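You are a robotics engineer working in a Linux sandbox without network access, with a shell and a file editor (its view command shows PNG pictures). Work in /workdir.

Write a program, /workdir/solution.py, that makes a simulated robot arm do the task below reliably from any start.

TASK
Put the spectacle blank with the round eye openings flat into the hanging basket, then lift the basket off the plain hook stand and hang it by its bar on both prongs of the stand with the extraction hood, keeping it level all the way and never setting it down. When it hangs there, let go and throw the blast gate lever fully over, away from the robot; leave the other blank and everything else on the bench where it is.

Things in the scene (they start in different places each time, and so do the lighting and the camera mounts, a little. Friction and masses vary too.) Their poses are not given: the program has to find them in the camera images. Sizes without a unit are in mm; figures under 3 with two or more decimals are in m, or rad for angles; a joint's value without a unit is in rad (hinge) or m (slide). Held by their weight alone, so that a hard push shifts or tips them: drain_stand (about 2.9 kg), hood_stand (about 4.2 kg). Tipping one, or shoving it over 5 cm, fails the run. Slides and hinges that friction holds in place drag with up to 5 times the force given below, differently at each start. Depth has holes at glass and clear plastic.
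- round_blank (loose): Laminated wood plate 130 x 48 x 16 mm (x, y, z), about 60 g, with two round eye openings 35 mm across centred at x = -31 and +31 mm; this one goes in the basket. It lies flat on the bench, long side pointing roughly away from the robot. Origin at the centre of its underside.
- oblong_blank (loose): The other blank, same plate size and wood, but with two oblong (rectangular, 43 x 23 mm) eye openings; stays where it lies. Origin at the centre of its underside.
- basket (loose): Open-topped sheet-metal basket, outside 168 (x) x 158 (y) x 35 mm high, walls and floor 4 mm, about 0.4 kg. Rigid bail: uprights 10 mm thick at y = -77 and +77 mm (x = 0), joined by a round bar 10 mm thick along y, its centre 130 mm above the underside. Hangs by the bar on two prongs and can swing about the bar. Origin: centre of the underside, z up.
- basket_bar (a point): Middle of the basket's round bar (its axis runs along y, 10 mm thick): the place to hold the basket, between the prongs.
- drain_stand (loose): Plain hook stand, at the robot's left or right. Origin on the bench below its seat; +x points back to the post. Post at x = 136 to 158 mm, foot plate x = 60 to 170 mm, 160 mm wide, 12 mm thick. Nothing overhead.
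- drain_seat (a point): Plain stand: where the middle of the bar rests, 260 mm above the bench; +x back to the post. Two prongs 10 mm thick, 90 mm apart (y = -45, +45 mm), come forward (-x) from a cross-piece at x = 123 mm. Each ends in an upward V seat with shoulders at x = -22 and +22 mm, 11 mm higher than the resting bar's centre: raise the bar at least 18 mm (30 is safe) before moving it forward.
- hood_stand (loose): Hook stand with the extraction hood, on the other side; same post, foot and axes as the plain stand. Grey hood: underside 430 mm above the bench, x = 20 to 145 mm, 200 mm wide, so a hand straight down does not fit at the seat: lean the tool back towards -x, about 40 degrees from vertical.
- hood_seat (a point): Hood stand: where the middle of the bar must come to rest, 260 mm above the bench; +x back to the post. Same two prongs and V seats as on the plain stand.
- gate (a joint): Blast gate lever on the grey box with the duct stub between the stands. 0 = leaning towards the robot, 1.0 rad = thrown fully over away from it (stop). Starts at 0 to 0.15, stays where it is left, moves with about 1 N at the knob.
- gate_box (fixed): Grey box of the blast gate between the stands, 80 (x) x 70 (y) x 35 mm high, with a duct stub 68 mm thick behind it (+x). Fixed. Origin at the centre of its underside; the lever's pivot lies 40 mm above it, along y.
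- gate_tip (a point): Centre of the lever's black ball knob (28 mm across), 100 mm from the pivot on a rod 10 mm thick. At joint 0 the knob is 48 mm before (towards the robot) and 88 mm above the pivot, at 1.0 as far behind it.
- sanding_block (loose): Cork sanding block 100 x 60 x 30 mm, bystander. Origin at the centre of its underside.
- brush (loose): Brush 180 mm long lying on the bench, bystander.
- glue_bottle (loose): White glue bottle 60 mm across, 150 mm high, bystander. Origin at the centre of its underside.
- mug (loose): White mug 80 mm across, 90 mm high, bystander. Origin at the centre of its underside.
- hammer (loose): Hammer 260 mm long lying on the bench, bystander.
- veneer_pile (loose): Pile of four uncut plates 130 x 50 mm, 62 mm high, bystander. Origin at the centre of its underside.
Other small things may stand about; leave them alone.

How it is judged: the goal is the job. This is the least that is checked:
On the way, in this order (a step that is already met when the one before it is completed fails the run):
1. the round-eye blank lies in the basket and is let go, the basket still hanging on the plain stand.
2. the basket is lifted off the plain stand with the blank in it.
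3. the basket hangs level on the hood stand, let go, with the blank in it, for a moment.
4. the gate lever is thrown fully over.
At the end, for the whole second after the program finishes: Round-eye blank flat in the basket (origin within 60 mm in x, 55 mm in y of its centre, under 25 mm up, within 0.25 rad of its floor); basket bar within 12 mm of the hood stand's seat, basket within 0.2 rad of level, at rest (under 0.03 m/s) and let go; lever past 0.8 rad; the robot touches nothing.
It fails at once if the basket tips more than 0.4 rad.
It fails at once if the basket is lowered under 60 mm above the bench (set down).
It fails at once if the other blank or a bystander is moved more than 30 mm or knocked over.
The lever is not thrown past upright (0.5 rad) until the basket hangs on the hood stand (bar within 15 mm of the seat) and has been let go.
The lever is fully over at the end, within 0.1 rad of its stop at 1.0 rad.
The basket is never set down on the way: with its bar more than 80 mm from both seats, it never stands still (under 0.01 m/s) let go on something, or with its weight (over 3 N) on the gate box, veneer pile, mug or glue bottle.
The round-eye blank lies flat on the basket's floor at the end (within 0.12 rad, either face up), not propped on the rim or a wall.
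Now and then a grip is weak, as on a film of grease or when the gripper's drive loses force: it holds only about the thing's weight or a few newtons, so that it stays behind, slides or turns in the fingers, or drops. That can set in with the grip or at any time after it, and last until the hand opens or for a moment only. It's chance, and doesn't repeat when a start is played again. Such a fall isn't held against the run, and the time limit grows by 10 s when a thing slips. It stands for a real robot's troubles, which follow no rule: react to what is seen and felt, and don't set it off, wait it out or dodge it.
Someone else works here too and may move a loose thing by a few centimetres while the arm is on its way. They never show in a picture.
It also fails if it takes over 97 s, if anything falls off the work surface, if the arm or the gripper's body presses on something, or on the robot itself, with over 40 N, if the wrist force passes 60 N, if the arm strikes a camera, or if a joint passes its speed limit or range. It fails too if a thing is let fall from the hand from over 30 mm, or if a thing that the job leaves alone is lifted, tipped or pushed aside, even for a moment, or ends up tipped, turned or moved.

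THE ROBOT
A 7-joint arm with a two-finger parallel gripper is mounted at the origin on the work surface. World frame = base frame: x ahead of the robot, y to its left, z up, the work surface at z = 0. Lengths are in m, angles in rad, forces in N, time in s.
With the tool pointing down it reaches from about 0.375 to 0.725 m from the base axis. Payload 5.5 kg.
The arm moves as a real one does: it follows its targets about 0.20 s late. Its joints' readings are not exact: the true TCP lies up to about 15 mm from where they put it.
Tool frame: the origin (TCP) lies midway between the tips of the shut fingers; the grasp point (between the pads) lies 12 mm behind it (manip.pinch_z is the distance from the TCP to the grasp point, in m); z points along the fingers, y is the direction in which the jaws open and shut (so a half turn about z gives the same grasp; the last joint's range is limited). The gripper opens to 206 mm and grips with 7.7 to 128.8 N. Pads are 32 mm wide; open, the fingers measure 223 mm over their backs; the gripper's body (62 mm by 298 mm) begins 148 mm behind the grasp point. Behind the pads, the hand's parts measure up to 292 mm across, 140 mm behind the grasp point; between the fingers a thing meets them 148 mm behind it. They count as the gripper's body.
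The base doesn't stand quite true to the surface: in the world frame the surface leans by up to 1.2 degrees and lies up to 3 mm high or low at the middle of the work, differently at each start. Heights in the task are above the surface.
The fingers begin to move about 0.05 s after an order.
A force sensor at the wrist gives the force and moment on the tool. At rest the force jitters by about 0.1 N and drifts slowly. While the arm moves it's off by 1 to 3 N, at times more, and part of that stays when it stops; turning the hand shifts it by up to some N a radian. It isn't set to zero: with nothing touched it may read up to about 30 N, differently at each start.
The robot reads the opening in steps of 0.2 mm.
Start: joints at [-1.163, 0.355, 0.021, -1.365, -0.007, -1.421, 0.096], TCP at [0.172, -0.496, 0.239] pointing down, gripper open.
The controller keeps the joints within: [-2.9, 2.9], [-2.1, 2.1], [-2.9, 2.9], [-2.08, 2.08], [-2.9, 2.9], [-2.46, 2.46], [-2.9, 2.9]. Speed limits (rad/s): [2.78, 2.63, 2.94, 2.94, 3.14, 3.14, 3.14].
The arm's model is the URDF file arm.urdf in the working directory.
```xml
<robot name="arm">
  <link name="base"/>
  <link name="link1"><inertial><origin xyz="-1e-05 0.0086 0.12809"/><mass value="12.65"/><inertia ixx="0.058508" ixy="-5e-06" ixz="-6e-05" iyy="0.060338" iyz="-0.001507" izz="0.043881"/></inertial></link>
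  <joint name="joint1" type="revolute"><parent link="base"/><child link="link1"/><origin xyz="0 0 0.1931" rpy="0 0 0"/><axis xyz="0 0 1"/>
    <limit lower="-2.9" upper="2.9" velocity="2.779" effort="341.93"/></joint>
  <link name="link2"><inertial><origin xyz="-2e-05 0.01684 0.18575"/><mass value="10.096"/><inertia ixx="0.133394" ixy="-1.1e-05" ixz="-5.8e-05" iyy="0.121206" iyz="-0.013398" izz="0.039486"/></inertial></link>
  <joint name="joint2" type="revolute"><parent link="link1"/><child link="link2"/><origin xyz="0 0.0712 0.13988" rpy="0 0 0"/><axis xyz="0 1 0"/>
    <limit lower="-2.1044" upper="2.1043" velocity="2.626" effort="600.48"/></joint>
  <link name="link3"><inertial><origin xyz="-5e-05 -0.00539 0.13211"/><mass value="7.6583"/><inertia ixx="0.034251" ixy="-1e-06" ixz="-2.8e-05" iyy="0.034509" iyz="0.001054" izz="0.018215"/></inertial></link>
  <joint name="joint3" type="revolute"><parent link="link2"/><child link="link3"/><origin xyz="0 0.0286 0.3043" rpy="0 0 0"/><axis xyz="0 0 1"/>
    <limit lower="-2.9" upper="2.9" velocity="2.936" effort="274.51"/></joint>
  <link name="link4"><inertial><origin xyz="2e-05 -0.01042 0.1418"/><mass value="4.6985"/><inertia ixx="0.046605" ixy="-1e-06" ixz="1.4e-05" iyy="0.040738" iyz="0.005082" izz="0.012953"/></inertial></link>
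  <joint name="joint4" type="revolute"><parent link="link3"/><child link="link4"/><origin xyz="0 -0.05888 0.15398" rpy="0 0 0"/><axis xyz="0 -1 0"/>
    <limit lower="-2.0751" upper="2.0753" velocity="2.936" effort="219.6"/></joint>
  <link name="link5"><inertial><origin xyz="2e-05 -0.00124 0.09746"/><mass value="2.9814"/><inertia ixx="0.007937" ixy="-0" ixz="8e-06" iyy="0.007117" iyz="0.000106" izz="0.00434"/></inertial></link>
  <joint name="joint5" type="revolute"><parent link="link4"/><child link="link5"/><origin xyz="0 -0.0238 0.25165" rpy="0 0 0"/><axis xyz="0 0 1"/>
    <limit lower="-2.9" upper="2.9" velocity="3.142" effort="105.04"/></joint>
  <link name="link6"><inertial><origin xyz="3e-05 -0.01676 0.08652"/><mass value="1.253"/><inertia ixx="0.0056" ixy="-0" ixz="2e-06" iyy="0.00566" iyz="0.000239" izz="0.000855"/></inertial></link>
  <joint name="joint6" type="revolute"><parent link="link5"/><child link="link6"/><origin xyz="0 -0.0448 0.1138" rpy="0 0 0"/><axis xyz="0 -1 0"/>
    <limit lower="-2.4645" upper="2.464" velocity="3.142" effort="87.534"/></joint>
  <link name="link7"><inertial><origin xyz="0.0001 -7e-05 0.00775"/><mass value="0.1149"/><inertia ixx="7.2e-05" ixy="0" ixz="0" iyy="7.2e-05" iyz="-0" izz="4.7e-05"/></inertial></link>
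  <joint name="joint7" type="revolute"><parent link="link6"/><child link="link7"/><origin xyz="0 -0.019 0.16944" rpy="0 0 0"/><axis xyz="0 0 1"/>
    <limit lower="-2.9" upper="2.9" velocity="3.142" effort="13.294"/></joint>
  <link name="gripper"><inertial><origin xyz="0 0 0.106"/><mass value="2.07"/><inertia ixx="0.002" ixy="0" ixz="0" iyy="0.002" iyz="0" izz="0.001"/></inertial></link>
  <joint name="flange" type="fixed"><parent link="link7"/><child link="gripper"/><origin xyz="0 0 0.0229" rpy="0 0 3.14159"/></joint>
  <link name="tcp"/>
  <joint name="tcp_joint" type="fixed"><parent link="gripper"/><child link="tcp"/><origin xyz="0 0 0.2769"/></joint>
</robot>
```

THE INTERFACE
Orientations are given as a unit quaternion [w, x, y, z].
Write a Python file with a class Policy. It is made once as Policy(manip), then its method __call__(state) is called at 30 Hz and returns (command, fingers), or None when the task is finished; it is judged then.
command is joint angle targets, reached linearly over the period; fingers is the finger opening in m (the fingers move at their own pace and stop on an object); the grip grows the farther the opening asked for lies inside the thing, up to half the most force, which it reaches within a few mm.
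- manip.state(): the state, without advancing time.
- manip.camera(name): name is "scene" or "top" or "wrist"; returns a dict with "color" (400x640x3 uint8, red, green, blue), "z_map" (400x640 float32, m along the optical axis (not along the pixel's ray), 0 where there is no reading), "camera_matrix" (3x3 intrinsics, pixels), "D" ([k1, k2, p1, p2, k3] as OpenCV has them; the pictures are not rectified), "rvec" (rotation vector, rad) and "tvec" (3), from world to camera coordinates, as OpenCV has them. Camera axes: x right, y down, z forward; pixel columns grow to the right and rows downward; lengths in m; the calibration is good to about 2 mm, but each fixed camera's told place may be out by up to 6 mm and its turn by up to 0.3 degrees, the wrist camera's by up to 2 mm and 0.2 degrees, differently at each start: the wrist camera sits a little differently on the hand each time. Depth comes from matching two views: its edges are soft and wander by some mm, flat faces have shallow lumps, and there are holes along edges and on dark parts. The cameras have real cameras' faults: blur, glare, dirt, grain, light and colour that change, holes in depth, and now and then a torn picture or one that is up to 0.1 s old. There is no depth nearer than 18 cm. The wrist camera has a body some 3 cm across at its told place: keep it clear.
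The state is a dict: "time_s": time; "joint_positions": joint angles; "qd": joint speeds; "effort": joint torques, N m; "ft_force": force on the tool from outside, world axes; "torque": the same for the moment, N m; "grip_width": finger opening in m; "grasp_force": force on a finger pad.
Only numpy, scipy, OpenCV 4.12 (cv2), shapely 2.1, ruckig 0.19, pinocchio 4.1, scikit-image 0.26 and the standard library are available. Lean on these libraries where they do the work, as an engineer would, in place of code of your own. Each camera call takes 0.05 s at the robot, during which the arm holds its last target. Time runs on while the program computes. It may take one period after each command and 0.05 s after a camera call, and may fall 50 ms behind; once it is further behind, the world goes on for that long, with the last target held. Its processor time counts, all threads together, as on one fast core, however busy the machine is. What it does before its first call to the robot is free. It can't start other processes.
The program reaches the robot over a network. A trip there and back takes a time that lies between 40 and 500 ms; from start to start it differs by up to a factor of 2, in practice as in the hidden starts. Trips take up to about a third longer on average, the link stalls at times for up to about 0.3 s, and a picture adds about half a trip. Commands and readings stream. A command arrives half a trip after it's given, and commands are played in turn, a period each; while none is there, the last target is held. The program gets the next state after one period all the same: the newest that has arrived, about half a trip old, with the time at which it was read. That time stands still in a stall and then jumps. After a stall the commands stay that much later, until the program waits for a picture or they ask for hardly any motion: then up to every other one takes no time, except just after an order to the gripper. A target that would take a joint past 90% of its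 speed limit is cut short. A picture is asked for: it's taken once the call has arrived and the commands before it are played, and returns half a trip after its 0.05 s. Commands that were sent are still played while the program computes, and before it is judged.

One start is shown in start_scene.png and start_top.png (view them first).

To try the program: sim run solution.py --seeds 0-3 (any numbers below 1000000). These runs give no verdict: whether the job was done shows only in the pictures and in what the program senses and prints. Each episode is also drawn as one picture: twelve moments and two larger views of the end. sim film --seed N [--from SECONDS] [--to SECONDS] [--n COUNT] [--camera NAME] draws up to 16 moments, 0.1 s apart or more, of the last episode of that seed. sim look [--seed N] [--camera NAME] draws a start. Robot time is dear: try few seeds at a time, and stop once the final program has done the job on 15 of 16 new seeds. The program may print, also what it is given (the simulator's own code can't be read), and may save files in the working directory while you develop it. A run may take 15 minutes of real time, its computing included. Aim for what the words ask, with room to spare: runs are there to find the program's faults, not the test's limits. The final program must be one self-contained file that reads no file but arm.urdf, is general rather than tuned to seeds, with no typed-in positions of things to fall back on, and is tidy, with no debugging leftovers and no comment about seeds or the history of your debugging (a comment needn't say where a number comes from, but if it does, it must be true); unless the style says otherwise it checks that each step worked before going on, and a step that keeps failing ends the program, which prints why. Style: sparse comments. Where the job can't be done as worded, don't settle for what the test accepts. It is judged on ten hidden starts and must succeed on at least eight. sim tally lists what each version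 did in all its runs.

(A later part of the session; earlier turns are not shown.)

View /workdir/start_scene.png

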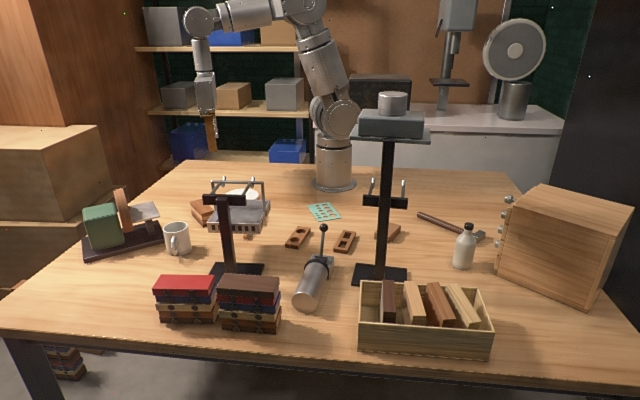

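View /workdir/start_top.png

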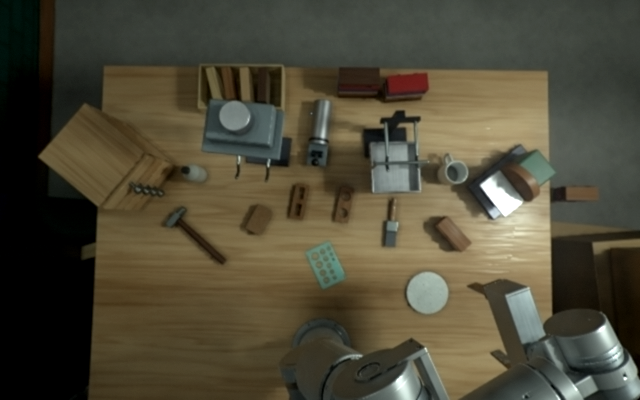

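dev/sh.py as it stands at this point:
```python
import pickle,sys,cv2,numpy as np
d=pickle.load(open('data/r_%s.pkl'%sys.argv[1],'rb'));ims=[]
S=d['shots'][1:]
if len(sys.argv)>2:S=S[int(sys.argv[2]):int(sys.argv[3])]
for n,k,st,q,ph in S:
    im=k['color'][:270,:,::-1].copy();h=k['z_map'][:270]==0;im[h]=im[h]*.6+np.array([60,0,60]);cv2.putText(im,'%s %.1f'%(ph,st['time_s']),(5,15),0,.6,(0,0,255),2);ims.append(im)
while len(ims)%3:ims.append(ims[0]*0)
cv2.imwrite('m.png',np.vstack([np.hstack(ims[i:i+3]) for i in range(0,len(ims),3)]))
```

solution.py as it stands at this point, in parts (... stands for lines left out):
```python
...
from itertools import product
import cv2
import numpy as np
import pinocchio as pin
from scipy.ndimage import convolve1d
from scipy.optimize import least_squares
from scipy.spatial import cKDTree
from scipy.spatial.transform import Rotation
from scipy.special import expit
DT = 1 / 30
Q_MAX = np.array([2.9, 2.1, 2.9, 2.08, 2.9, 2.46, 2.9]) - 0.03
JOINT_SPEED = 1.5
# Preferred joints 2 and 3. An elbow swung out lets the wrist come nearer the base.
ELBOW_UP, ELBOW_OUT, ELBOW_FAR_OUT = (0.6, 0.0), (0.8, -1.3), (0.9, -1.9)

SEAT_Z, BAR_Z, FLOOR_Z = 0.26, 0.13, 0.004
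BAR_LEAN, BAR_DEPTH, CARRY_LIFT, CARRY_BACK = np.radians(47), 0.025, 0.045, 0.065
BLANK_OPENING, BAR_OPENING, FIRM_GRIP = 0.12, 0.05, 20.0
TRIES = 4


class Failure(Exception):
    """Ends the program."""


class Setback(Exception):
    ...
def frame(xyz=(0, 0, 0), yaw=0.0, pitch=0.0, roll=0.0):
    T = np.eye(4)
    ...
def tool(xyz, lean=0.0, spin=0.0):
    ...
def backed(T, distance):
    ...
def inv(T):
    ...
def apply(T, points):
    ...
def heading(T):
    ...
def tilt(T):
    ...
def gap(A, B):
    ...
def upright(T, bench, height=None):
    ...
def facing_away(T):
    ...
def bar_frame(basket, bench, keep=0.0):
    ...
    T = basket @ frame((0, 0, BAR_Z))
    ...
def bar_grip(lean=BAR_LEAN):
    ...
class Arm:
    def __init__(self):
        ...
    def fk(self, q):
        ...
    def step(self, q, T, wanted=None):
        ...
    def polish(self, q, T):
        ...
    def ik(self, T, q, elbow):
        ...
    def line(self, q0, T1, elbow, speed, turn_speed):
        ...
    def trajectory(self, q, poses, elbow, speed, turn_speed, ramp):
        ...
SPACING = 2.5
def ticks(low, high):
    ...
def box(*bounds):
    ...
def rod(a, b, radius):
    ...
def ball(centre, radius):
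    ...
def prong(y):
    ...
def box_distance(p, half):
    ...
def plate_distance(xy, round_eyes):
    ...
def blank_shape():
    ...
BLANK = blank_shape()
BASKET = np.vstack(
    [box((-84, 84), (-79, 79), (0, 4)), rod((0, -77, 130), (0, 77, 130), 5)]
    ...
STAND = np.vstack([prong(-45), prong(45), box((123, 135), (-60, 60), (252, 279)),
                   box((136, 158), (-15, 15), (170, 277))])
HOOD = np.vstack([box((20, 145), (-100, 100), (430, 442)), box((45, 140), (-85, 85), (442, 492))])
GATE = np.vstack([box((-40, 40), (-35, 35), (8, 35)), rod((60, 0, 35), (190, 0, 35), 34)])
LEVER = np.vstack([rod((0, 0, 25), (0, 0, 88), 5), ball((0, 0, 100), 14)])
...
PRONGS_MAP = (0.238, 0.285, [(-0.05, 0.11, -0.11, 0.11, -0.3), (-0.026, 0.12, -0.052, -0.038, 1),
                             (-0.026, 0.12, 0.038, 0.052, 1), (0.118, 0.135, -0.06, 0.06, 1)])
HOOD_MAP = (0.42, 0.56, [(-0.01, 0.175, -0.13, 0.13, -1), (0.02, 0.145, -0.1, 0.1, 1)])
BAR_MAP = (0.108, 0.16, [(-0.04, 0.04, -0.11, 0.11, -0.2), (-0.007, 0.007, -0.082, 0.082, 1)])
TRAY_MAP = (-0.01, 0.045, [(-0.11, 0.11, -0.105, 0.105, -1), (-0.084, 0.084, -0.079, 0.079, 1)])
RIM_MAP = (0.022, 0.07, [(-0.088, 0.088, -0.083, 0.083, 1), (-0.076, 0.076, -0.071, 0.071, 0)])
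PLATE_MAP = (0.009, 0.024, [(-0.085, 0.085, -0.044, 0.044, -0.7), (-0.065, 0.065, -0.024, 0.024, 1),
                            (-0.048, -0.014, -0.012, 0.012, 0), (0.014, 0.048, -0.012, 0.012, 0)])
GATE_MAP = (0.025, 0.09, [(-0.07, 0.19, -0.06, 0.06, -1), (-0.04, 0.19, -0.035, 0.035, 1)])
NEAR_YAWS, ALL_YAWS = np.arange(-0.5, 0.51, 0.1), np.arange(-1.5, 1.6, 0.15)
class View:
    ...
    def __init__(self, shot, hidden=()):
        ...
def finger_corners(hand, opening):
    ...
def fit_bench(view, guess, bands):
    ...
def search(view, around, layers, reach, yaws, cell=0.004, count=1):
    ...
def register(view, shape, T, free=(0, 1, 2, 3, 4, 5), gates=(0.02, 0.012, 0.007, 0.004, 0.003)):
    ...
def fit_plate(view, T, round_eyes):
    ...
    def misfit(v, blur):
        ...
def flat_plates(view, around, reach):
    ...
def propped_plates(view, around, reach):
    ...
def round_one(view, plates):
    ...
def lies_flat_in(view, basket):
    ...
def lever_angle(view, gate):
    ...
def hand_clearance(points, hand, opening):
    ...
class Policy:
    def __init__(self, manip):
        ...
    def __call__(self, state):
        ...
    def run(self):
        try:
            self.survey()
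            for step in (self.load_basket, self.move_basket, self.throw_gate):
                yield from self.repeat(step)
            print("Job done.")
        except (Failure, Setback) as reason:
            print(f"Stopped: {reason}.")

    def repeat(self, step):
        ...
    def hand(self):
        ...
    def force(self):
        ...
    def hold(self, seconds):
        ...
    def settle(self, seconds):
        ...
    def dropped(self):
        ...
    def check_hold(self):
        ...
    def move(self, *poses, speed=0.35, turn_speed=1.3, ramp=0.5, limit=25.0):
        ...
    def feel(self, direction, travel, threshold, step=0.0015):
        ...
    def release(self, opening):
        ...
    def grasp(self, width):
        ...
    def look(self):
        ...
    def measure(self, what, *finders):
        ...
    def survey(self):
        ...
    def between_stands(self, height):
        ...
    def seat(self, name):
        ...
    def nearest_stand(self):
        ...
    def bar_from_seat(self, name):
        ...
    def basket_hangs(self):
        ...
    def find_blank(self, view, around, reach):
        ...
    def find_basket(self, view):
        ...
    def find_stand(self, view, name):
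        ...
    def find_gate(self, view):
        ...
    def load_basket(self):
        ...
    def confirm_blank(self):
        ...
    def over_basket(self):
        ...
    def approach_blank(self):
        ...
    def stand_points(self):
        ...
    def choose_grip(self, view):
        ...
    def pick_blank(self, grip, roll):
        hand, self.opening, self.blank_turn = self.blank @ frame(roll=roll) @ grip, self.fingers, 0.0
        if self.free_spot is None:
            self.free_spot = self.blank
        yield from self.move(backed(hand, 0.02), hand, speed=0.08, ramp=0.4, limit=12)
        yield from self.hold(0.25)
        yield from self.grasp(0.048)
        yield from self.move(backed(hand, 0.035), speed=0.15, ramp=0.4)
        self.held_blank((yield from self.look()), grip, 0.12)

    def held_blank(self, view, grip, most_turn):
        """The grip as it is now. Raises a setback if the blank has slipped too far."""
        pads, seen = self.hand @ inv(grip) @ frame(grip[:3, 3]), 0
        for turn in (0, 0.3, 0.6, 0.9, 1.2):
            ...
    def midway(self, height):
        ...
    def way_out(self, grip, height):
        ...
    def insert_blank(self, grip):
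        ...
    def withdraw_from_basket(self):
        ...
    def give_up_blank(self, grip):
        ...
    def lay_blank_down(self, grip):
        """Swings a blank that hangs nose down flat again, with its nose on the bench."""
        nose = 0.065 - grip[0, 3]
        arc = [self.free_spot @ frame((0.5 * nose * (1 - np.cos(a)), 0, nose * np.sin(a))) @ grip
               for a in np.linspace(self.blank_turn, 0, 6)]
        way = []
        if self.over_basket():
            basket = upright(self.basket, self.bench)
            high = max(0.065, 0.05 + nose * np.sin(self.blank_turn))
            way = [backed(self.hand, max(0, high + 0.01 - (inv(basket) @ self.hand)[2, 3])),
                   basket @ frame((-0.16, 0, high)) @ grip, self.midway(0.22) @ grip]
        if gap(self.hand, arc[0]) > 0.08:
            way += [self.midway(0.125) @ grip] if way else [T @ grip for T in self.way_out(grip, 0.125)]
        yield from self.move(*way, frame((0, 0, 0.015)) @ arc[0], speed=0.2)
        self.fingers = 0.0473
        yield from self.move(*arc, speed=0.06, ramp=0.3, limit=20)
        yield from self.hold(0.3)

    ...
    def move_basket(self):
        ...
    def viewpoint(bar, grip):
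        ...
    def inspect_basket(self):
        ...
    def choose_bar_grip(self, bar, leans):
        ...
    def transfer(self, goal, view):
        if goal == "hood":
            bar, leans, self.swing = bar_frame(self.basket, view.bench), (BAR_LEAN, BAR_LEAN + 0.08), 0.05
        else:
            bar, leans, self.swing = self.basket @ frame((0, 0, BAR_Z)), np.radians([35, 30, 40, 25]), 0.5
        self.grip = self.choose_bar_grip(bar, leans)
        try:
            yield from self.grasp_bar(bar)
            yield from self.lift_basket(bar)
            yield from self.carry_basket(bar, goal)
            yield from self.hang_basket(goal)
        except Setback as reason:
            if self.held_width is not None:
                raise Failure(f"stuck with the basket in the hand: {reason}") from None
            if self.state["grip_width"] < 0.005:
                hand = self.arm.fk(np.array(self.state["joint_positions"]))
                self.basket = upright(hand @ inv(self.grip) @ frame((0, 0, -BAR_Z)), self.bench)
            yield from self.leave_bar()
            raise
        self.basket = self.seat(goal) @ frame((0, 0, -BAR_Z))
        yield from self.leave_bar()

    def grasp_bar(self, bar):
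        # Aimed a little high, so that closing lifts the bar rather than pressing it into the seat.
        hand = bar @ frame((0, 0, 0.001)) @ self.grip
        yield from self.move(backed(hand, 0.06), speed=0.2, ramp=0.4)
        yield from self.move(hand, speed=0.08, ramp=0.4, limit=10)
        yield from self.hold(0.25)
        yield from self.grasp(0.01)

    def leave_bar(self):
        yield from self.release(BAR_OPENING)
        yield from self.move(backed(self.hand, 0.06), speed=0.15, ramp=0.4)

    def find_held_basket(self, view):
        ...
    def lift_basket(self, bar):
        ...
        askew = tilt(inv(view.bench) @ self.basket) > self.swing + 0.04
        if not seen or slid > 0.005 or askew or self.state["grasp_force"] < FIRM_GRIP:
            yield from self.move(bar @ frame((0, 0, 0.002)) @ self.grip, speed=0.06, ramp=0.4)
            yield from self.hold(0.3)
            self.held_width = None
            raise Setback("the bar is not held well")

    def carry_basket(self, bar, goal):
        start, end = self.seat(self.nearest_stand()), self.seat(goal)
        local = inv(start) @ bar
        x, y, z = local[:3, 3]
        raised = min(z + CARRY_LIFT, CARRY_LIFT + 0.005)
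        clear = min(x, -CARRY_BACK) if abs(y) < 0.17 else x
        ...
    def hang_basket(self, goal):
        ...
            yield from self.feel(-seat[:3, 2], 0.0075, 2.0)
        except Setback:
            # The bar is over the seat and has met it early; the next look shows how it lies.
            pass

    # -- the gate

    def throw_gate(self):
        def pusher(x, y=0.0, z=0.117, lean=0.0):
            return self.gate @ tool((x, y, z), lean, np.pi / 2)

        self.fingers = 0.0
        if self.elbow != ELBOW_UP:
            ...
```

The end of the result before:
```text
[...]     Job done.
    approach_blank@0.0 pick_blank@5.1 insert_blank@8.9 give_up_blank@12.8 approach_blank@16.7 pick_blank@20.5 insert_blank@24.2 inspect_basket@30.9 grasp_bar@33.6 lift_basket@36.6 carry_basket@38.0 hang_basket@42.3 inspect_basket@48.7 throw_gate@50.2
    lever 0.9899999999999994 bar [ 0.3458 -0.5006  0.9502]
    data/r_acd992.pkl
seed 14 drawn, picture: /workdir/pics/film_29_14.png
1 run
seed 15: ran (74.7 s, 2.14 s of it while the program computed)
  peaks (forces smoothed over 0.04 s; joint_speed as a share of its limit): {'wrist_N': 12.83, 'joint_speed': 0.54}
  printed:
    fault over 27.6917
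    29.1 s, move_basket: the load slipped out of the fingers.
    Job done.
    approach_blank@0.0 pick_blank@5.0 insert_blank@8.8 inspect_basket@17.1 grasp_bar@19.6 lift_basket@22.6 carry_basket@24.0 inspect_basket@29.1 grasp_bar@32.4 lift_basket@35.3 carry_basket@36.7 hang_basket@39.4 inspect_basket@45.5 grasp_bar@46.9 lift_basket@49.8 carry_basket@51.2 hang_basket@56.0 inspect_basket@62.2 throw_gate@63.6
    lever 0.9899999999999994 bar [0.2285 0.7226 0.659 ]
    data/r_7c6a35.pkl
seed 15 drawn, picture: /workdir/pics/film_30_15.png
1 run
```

```bash
cd /workdir; python dev/sh.py acd992 2 14; sim film --seed 13 --from 10.4 --to 22.05 --n 12 --camera wrist
```

View /workdir/pics/film_28_13.png

View /workdir/m.png

View /workdir/pics/film_30_15.png

```text
picture: /workdir/pics/part_1_13.png
```

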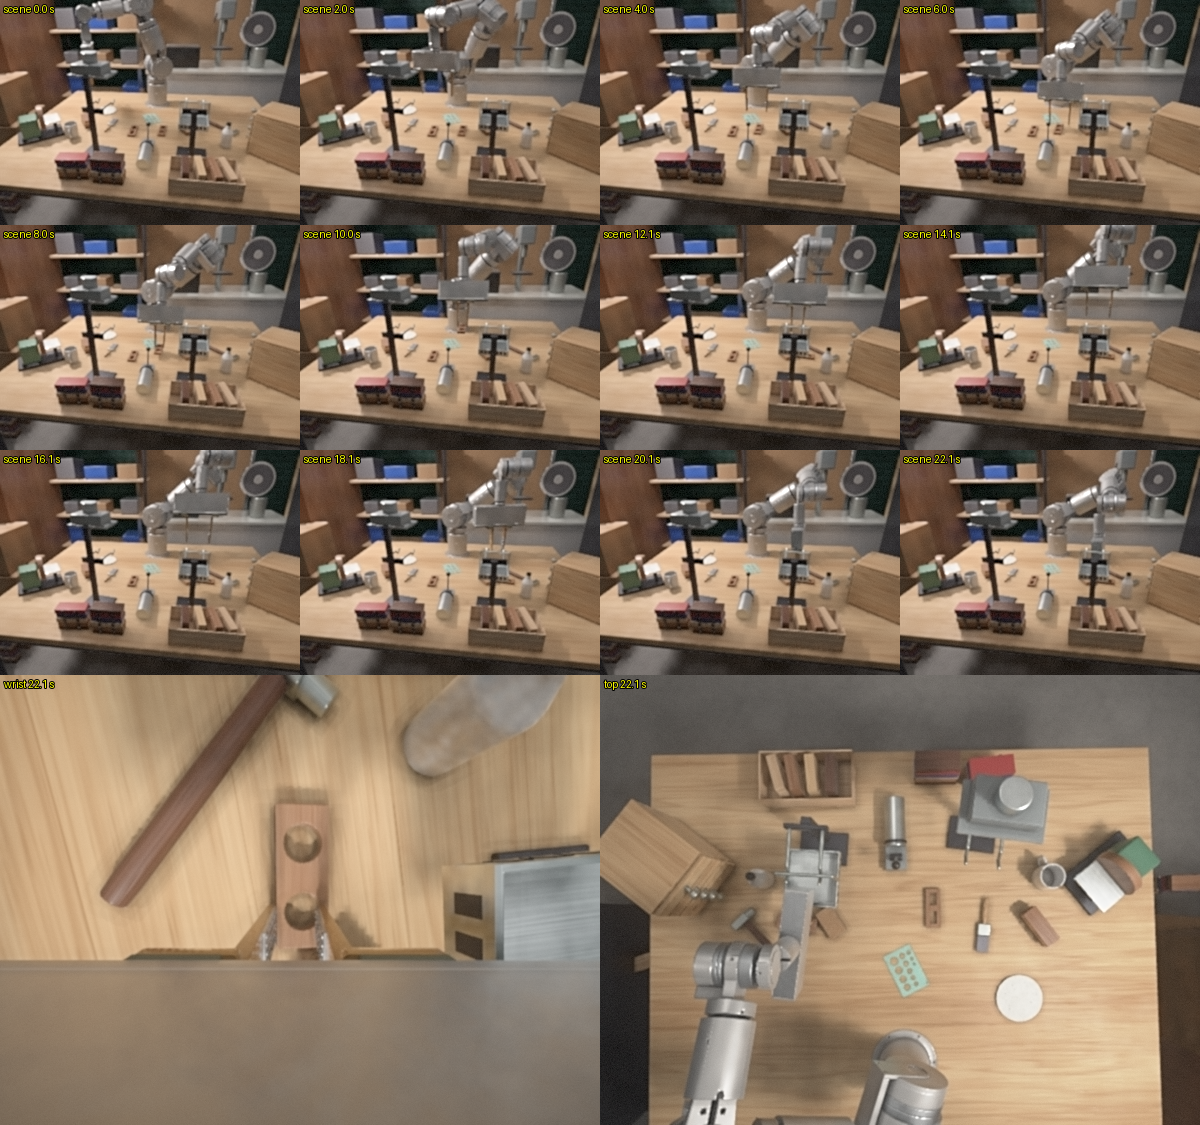

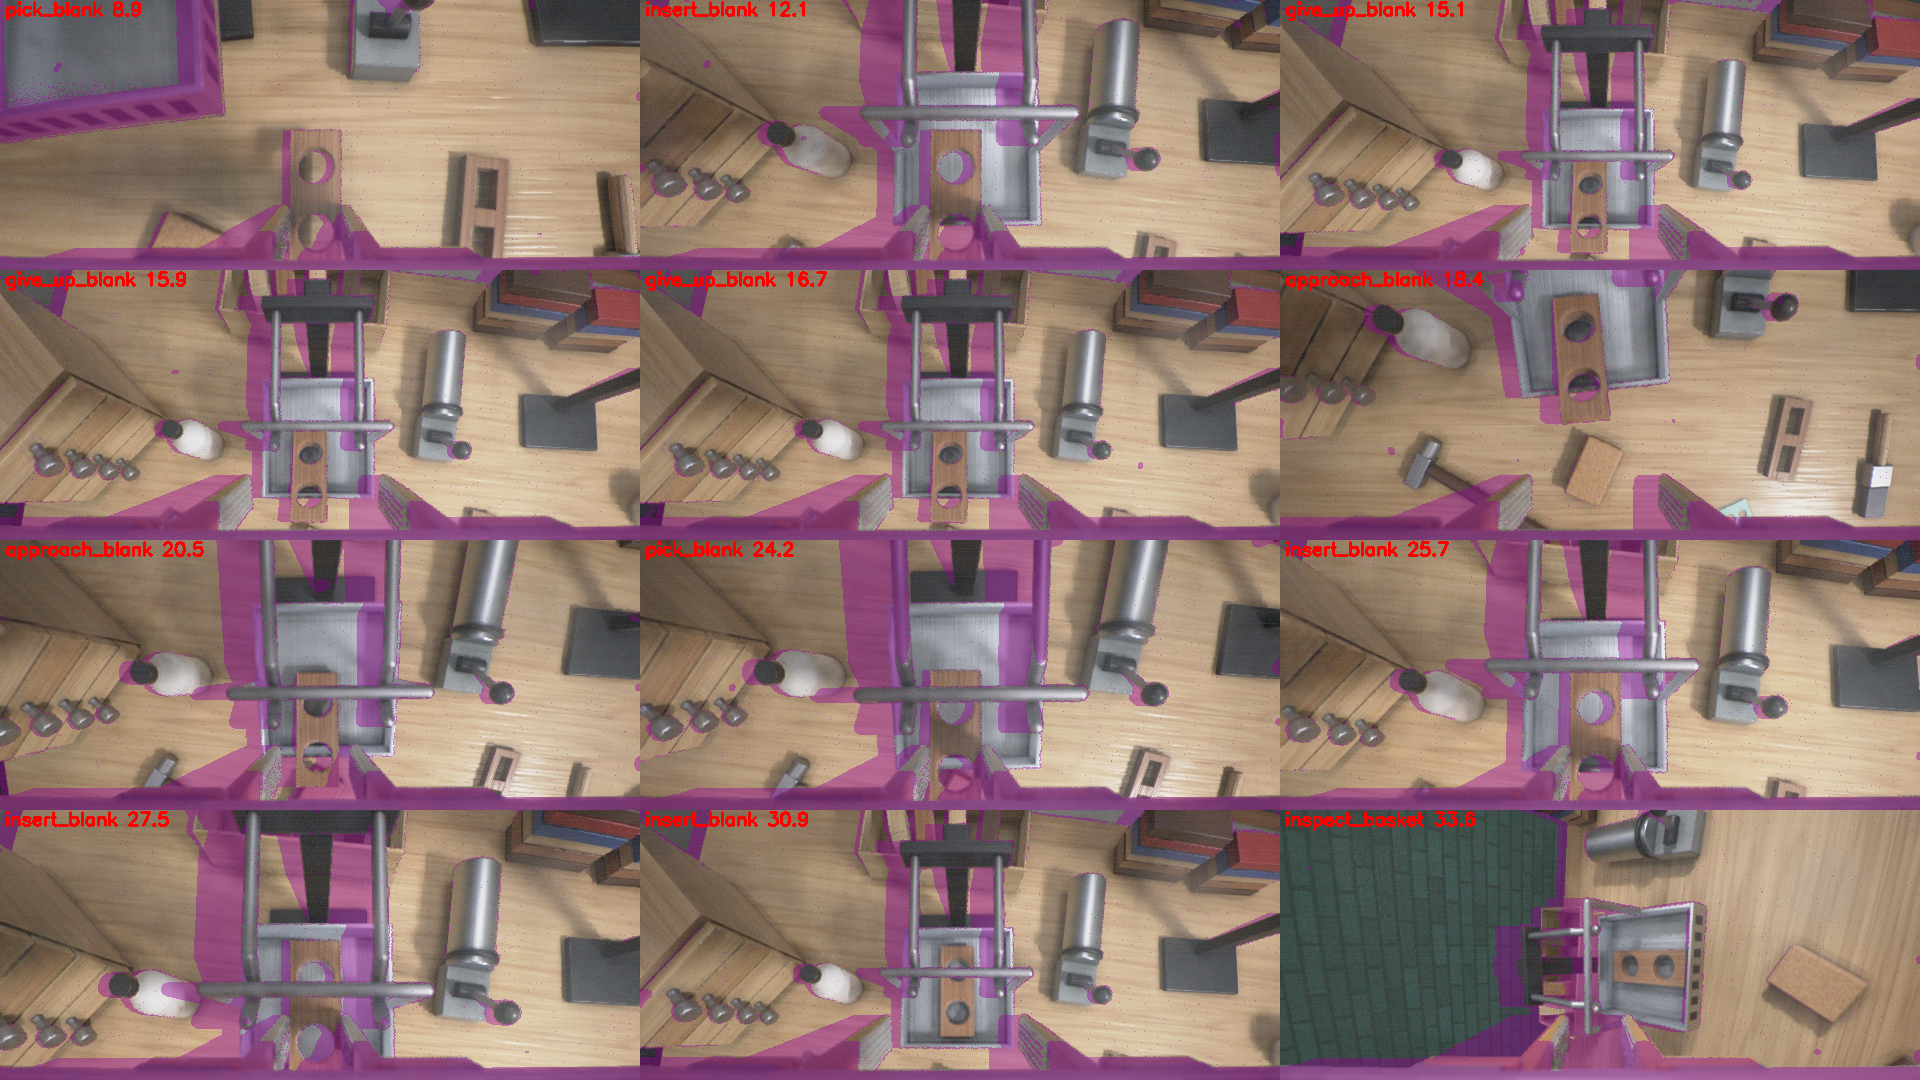

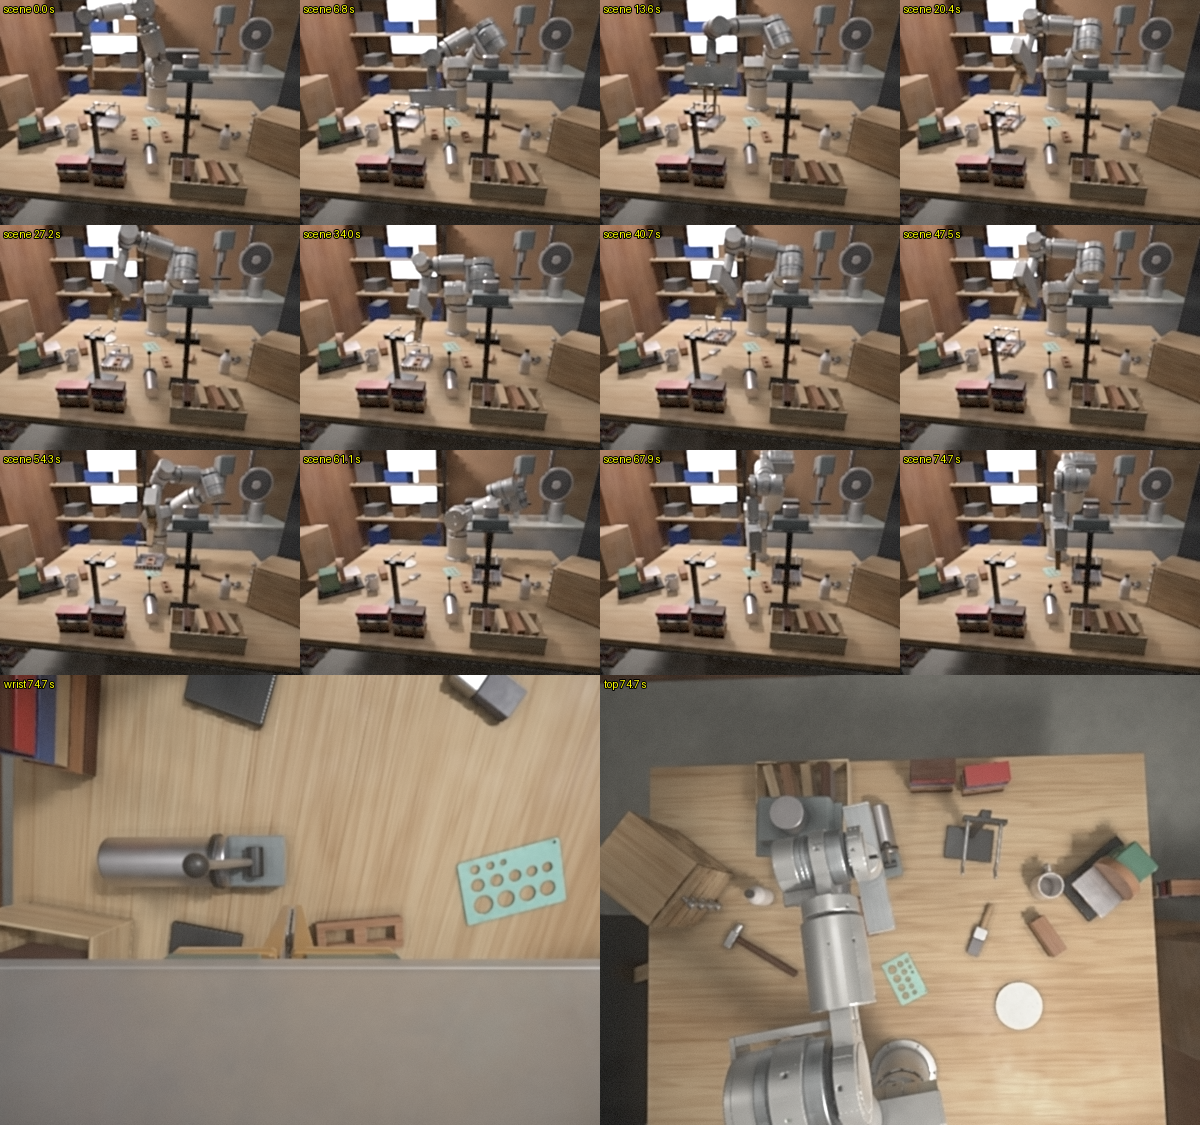

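```bash
cd /workdir; cat > dev/mock.py <<'E'
import sys
exec(open('solution.py').read())
import collections
np.set_printoptions(precision=3,suppress=True,linewidth=170)
class V: pass
class M:
    def state(s): return dict(joint_positions=np.array([-1.163, 0.355, 0.021, -1.365, -0.007, -1.421, 0.096]),time_s=0)
class P(Policy):
    def survey(s): pass
    def look(s):
        yield from s.hold(.1);v=V();v.bench=s.bench;v.points=apply(s.gate,np.vstack([GATE[:,:3],apply(frame((0,0,.04),pitch=-.5),LEVER[:,:3])]));return v
    def find_blank(s,*a): return True
    def find_basket(s,v): return True
    def find_stand(s,*a): return True
    def find_gate(s,v): s.lever=1;return True
    def held_blank(s,v,g,m): return g
    def find_held_basket(s,v): s.basket=s.hand@inv(s.grip)@frame((0,0,-BAR_Z));return True
    def feel(s,*a): yield from s.hold(.1)
    def grasp(s,w): s.fingers=0;s.w=w;s.held_width=w;yield from s.hold(.1)
for n in 'approach_blank pick_blank insert_blank inspect_basket grasp_bar lift_basket carry_basket hang_basket leave_bar throw_gate'.split():
    def mk(n,f):
        def g(s,*a): s.ph=n;return (yield from f(s,*a))
        return g
    setattr(P,n,mk(n,getattr(Policy,n)))
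lies_flat_in=lambda *a:True
CYL=rod((85,0,492),(85,0,545),42);POST=box((136,158),(-15,15),(0,430))
rng=np.random.default_rng(int(sys.argv[1]));U=lambda a,b:a+(b-a)*rng.beta(.5,.5);worst=collections.defaultdict(lambda:(9,''))
def seg(p,a,b):
    t=np.clip((p-a)@(b-a)/((b-a)@(b-a)),0,1);return np.linalg.norm(p-a-t[:,None]*(b-a),axis=1).min()
for n in range(int(sys.argv[2])):
    p=P(M());sg=rng.choice([-1,1]);p.bench=np.eye(4);p.trip=.15
    p.stands=dict(plain=frame((U(.595,.655),sg*U(.215,.275),0),U(-.18,.18)),hood=frame((U(.595,.655),-sg*U(.215,.275),0),U(-.18,.18)))
    p.gate=frame((U(.665,.71),U(-.035,.035),0),U(-.2,.2));p.blank=frame((U(.455,.55),rng.choice([-1,1])*U(.06,.12),0),U(-.3,.3));p.blank_area=frame((.5,0,0));p.basket=p.stands['plain']@frame((0,0,.13));p.w=0
    O=dict(hood=apply(p.stands['hood'],np.vstack([HOOD,CYL])[::9,:3]),stands=np.vstack([apply(T,STAND[::5,:3]) for T in p.stands.values()]+[apply(p.stands['hood'],POST[::9,:3])]),gate=apply(p.gate,np.vstack([GATE[::9,:3],apply(frame((0,0,.04),pitch=-.42),LEVER[::3,:3])])))
    t=0;last=p.q
    while True:
        t+=1;r=p(dict(time_s=t*DT,ft_force=np.zeros(3),grip_width=max(p.fingers,p.w if p.held_width else 0),grasp_force=60,joint_positions=p.q))
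        if r is None:break
        if t%2 or abs(p.q-last).max()<1e-4:continue
        last=p.q;h=p.hand;w=max(p.fingers,p.held_width or 0);J=[p.arm.data.oMi[i].translation.copy() for i in range(1,8)];o=dict(O)
        carried=p.held_width==.01
        if not carried and p.ph not in('grasp_bar','leave_bar'):o['basket']=apply(p.basket,BASKET[::11,:3])
        def put(k,d):
            if d<worst[k][0]:worst[k]=(d,'%s t=%.1f n=%d'%(p.ph,t*DT,n))
        put('limit',(Q_MAX+.03-abs(p.q)).min())
        for k,pts in o.items():
            l=apply(inv(h),pts);put('body-'+k+'-'+p.ph,box_distance(l-(0,0,-.218),(.031,.149,.06)).min());put('cam-'+k,np.linalg.norm(l-(.067,0,-.258),axis=1).min()-.02)
            l[:,1]=abs(l[:,1])
            if not(k=='gate' and p.ph=='throw_gate'):put('finger-'+k,box_distance(l-(0,w/2+.0055,-.08),(.016,.0055,.08)).min())
            put('arm-'+k,min(seg(pts,J[2],J[3])-.1,seg(pts,J[3],J[5])-.08,seg(pts,J[5],J[6])-.045))
            if carried and k=='gate' or carried and k=='stands' and p.ph in('carry_basket',) and abs(h[2,3])>.275:
                b=h@inv(p.grip)@frame((0,0,-BAR_Z));put('basket-'+k,cKDTree(pts).query(apply(b,BASKET[::7,:3]),distance_upper_bound=.05)[0].min())
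for k,v in sorted(worst.items(),key=lambda kv:kv[1][0]):
    if v[0]<.045 or k=='limit':print('%-32s %.3f %s'%(k,*v))
E
python - <<'E'
s=open('/workdir/solution.py').read()
a='''        yield from self.hold(0.25)
        yield from self.grasp(0.048)
'''
assert a in s
s=s.replace(a,'''        yield from self.hold(0.25)
        if roll:
            # Squeezing would roll the blank into the bench: pinch lightly and ease it off first.
            self.fingers = LIGHT_PINCH
            yield from self.hold(0.4)
            yield from self.move(backed(hand, 0.01), speed=0.05, ramp=0.3)
            yield from self.hold(0.25)
        yield from self.grasp(0.048)
''').replace("self.fingers = 0.0473","self.fingers = LIGHT_PINCH").replace("BLANK_OPENING, BAR_OPENING, FIRM_GRIP = 0.12, 0.05, 20.0\n","BLANK_OPENING, LIGHT_PINCH, BAR_OPENING = 0.12, 0.0478, 0.05\nFIRM_GRIP = 20.0\n")
open('/workdir/solution.py','w').write(s)
E
export OMP_NUM_THREADS=1 OPENBLAS_NUM_THREADS=1; for i in 1 2 3; do python dev/mock.py $i 20 > /tmp/m$i.txt & done; wait; for i in 1 2 3; do grep -v done /tmp/m$i.txt; echo; done
```

```text
arm-hood                         0.002 throw_gate t=32.9 n=6
body-hood-throw_gate             0.003 throw_gate t=33.2 n=17
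finger-basket                    0.005 insert_blank t=10.1 n=19
finger-stands                    0.010 insert_blank t=9.0 n=18
basket-stands                    0.020 carry_basket t=19.3 n=15
body-basket-pick_blank           0.021 pick_blank t=4.7 n=4
body-hood-hang_basket            0.026 hang_basket t=24.3 n=17
body-hood-leave_bar              0.026 leave_bar t=24.8 n=1
cam-hood                         0.028 throw_gate t=31.8 n=2
basket-gate                      0.035 carry_basket t=20.2 n=2
body-stands-insert_blank         0.035 insert_blank t=10.1 n=19
limit                            0.108 pick_blank t=4.4 n=5

finger-basket                    0.005 insert_blank t=10.4 n=5
body-hood-throw_gate             0.008 throw_gate t=33.1 n=2
finger-stands                    0.010 insert_blank t=9.0 n=16
basket-stands                    0.021 carry_basket t=20.4 n=8
body-basket-pick_blank           0.022 pick_blank t=4.5 n=3
arm-hood                         0.024 throw_gate t=32.7 n=9
body-hood-hang_basket            0.026 hang_basket t=24.1 n=16
body-hood-leave_bar              0.026 leave_bar t=24.6 n=5
cam-hood                         0.030 throw_gate t=32.0 n=14
body-stands-insert_blank         0.035 insert_blank t=10.1 n=0
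basket-gate                      0.036 carry_basket t=20.5 n=14
limit                            0.136 pick_blank t=4.4 n=4

Stopped: a pose is out of reach.
Stopped: a pose is out of reach.
arm-hood                         0.002 throw_gate t=33.1 n=5
body-hood-throw_gate             0.005 throw_gate t=28.2 n=5
finger-basket                    0.005 insert_blank t=10.3 n=1
finger-stands                    0.010 insert_blank t=9.2 n=16
body-basket-pick_blank           0.020 pick_blank t=4.8 n=15
basket-stands                    0.021 carry_basket t=19.4 n=19
body-hood-hang_basket            0.026 hang_basket t=24.1 n=18
body-hood-leave_bar              0.026 leave_bar t=24.3 n=7
body-stands-insert_blank         0.035 insert_blank t=10.3 n=1
basket-gate                      0.037 carry_basket t=19.5 n=12
cam-hood                         0.043 throw_gate t=32.4 n=3
limit                            0.116 pick_blank t=4.4 n=16
```

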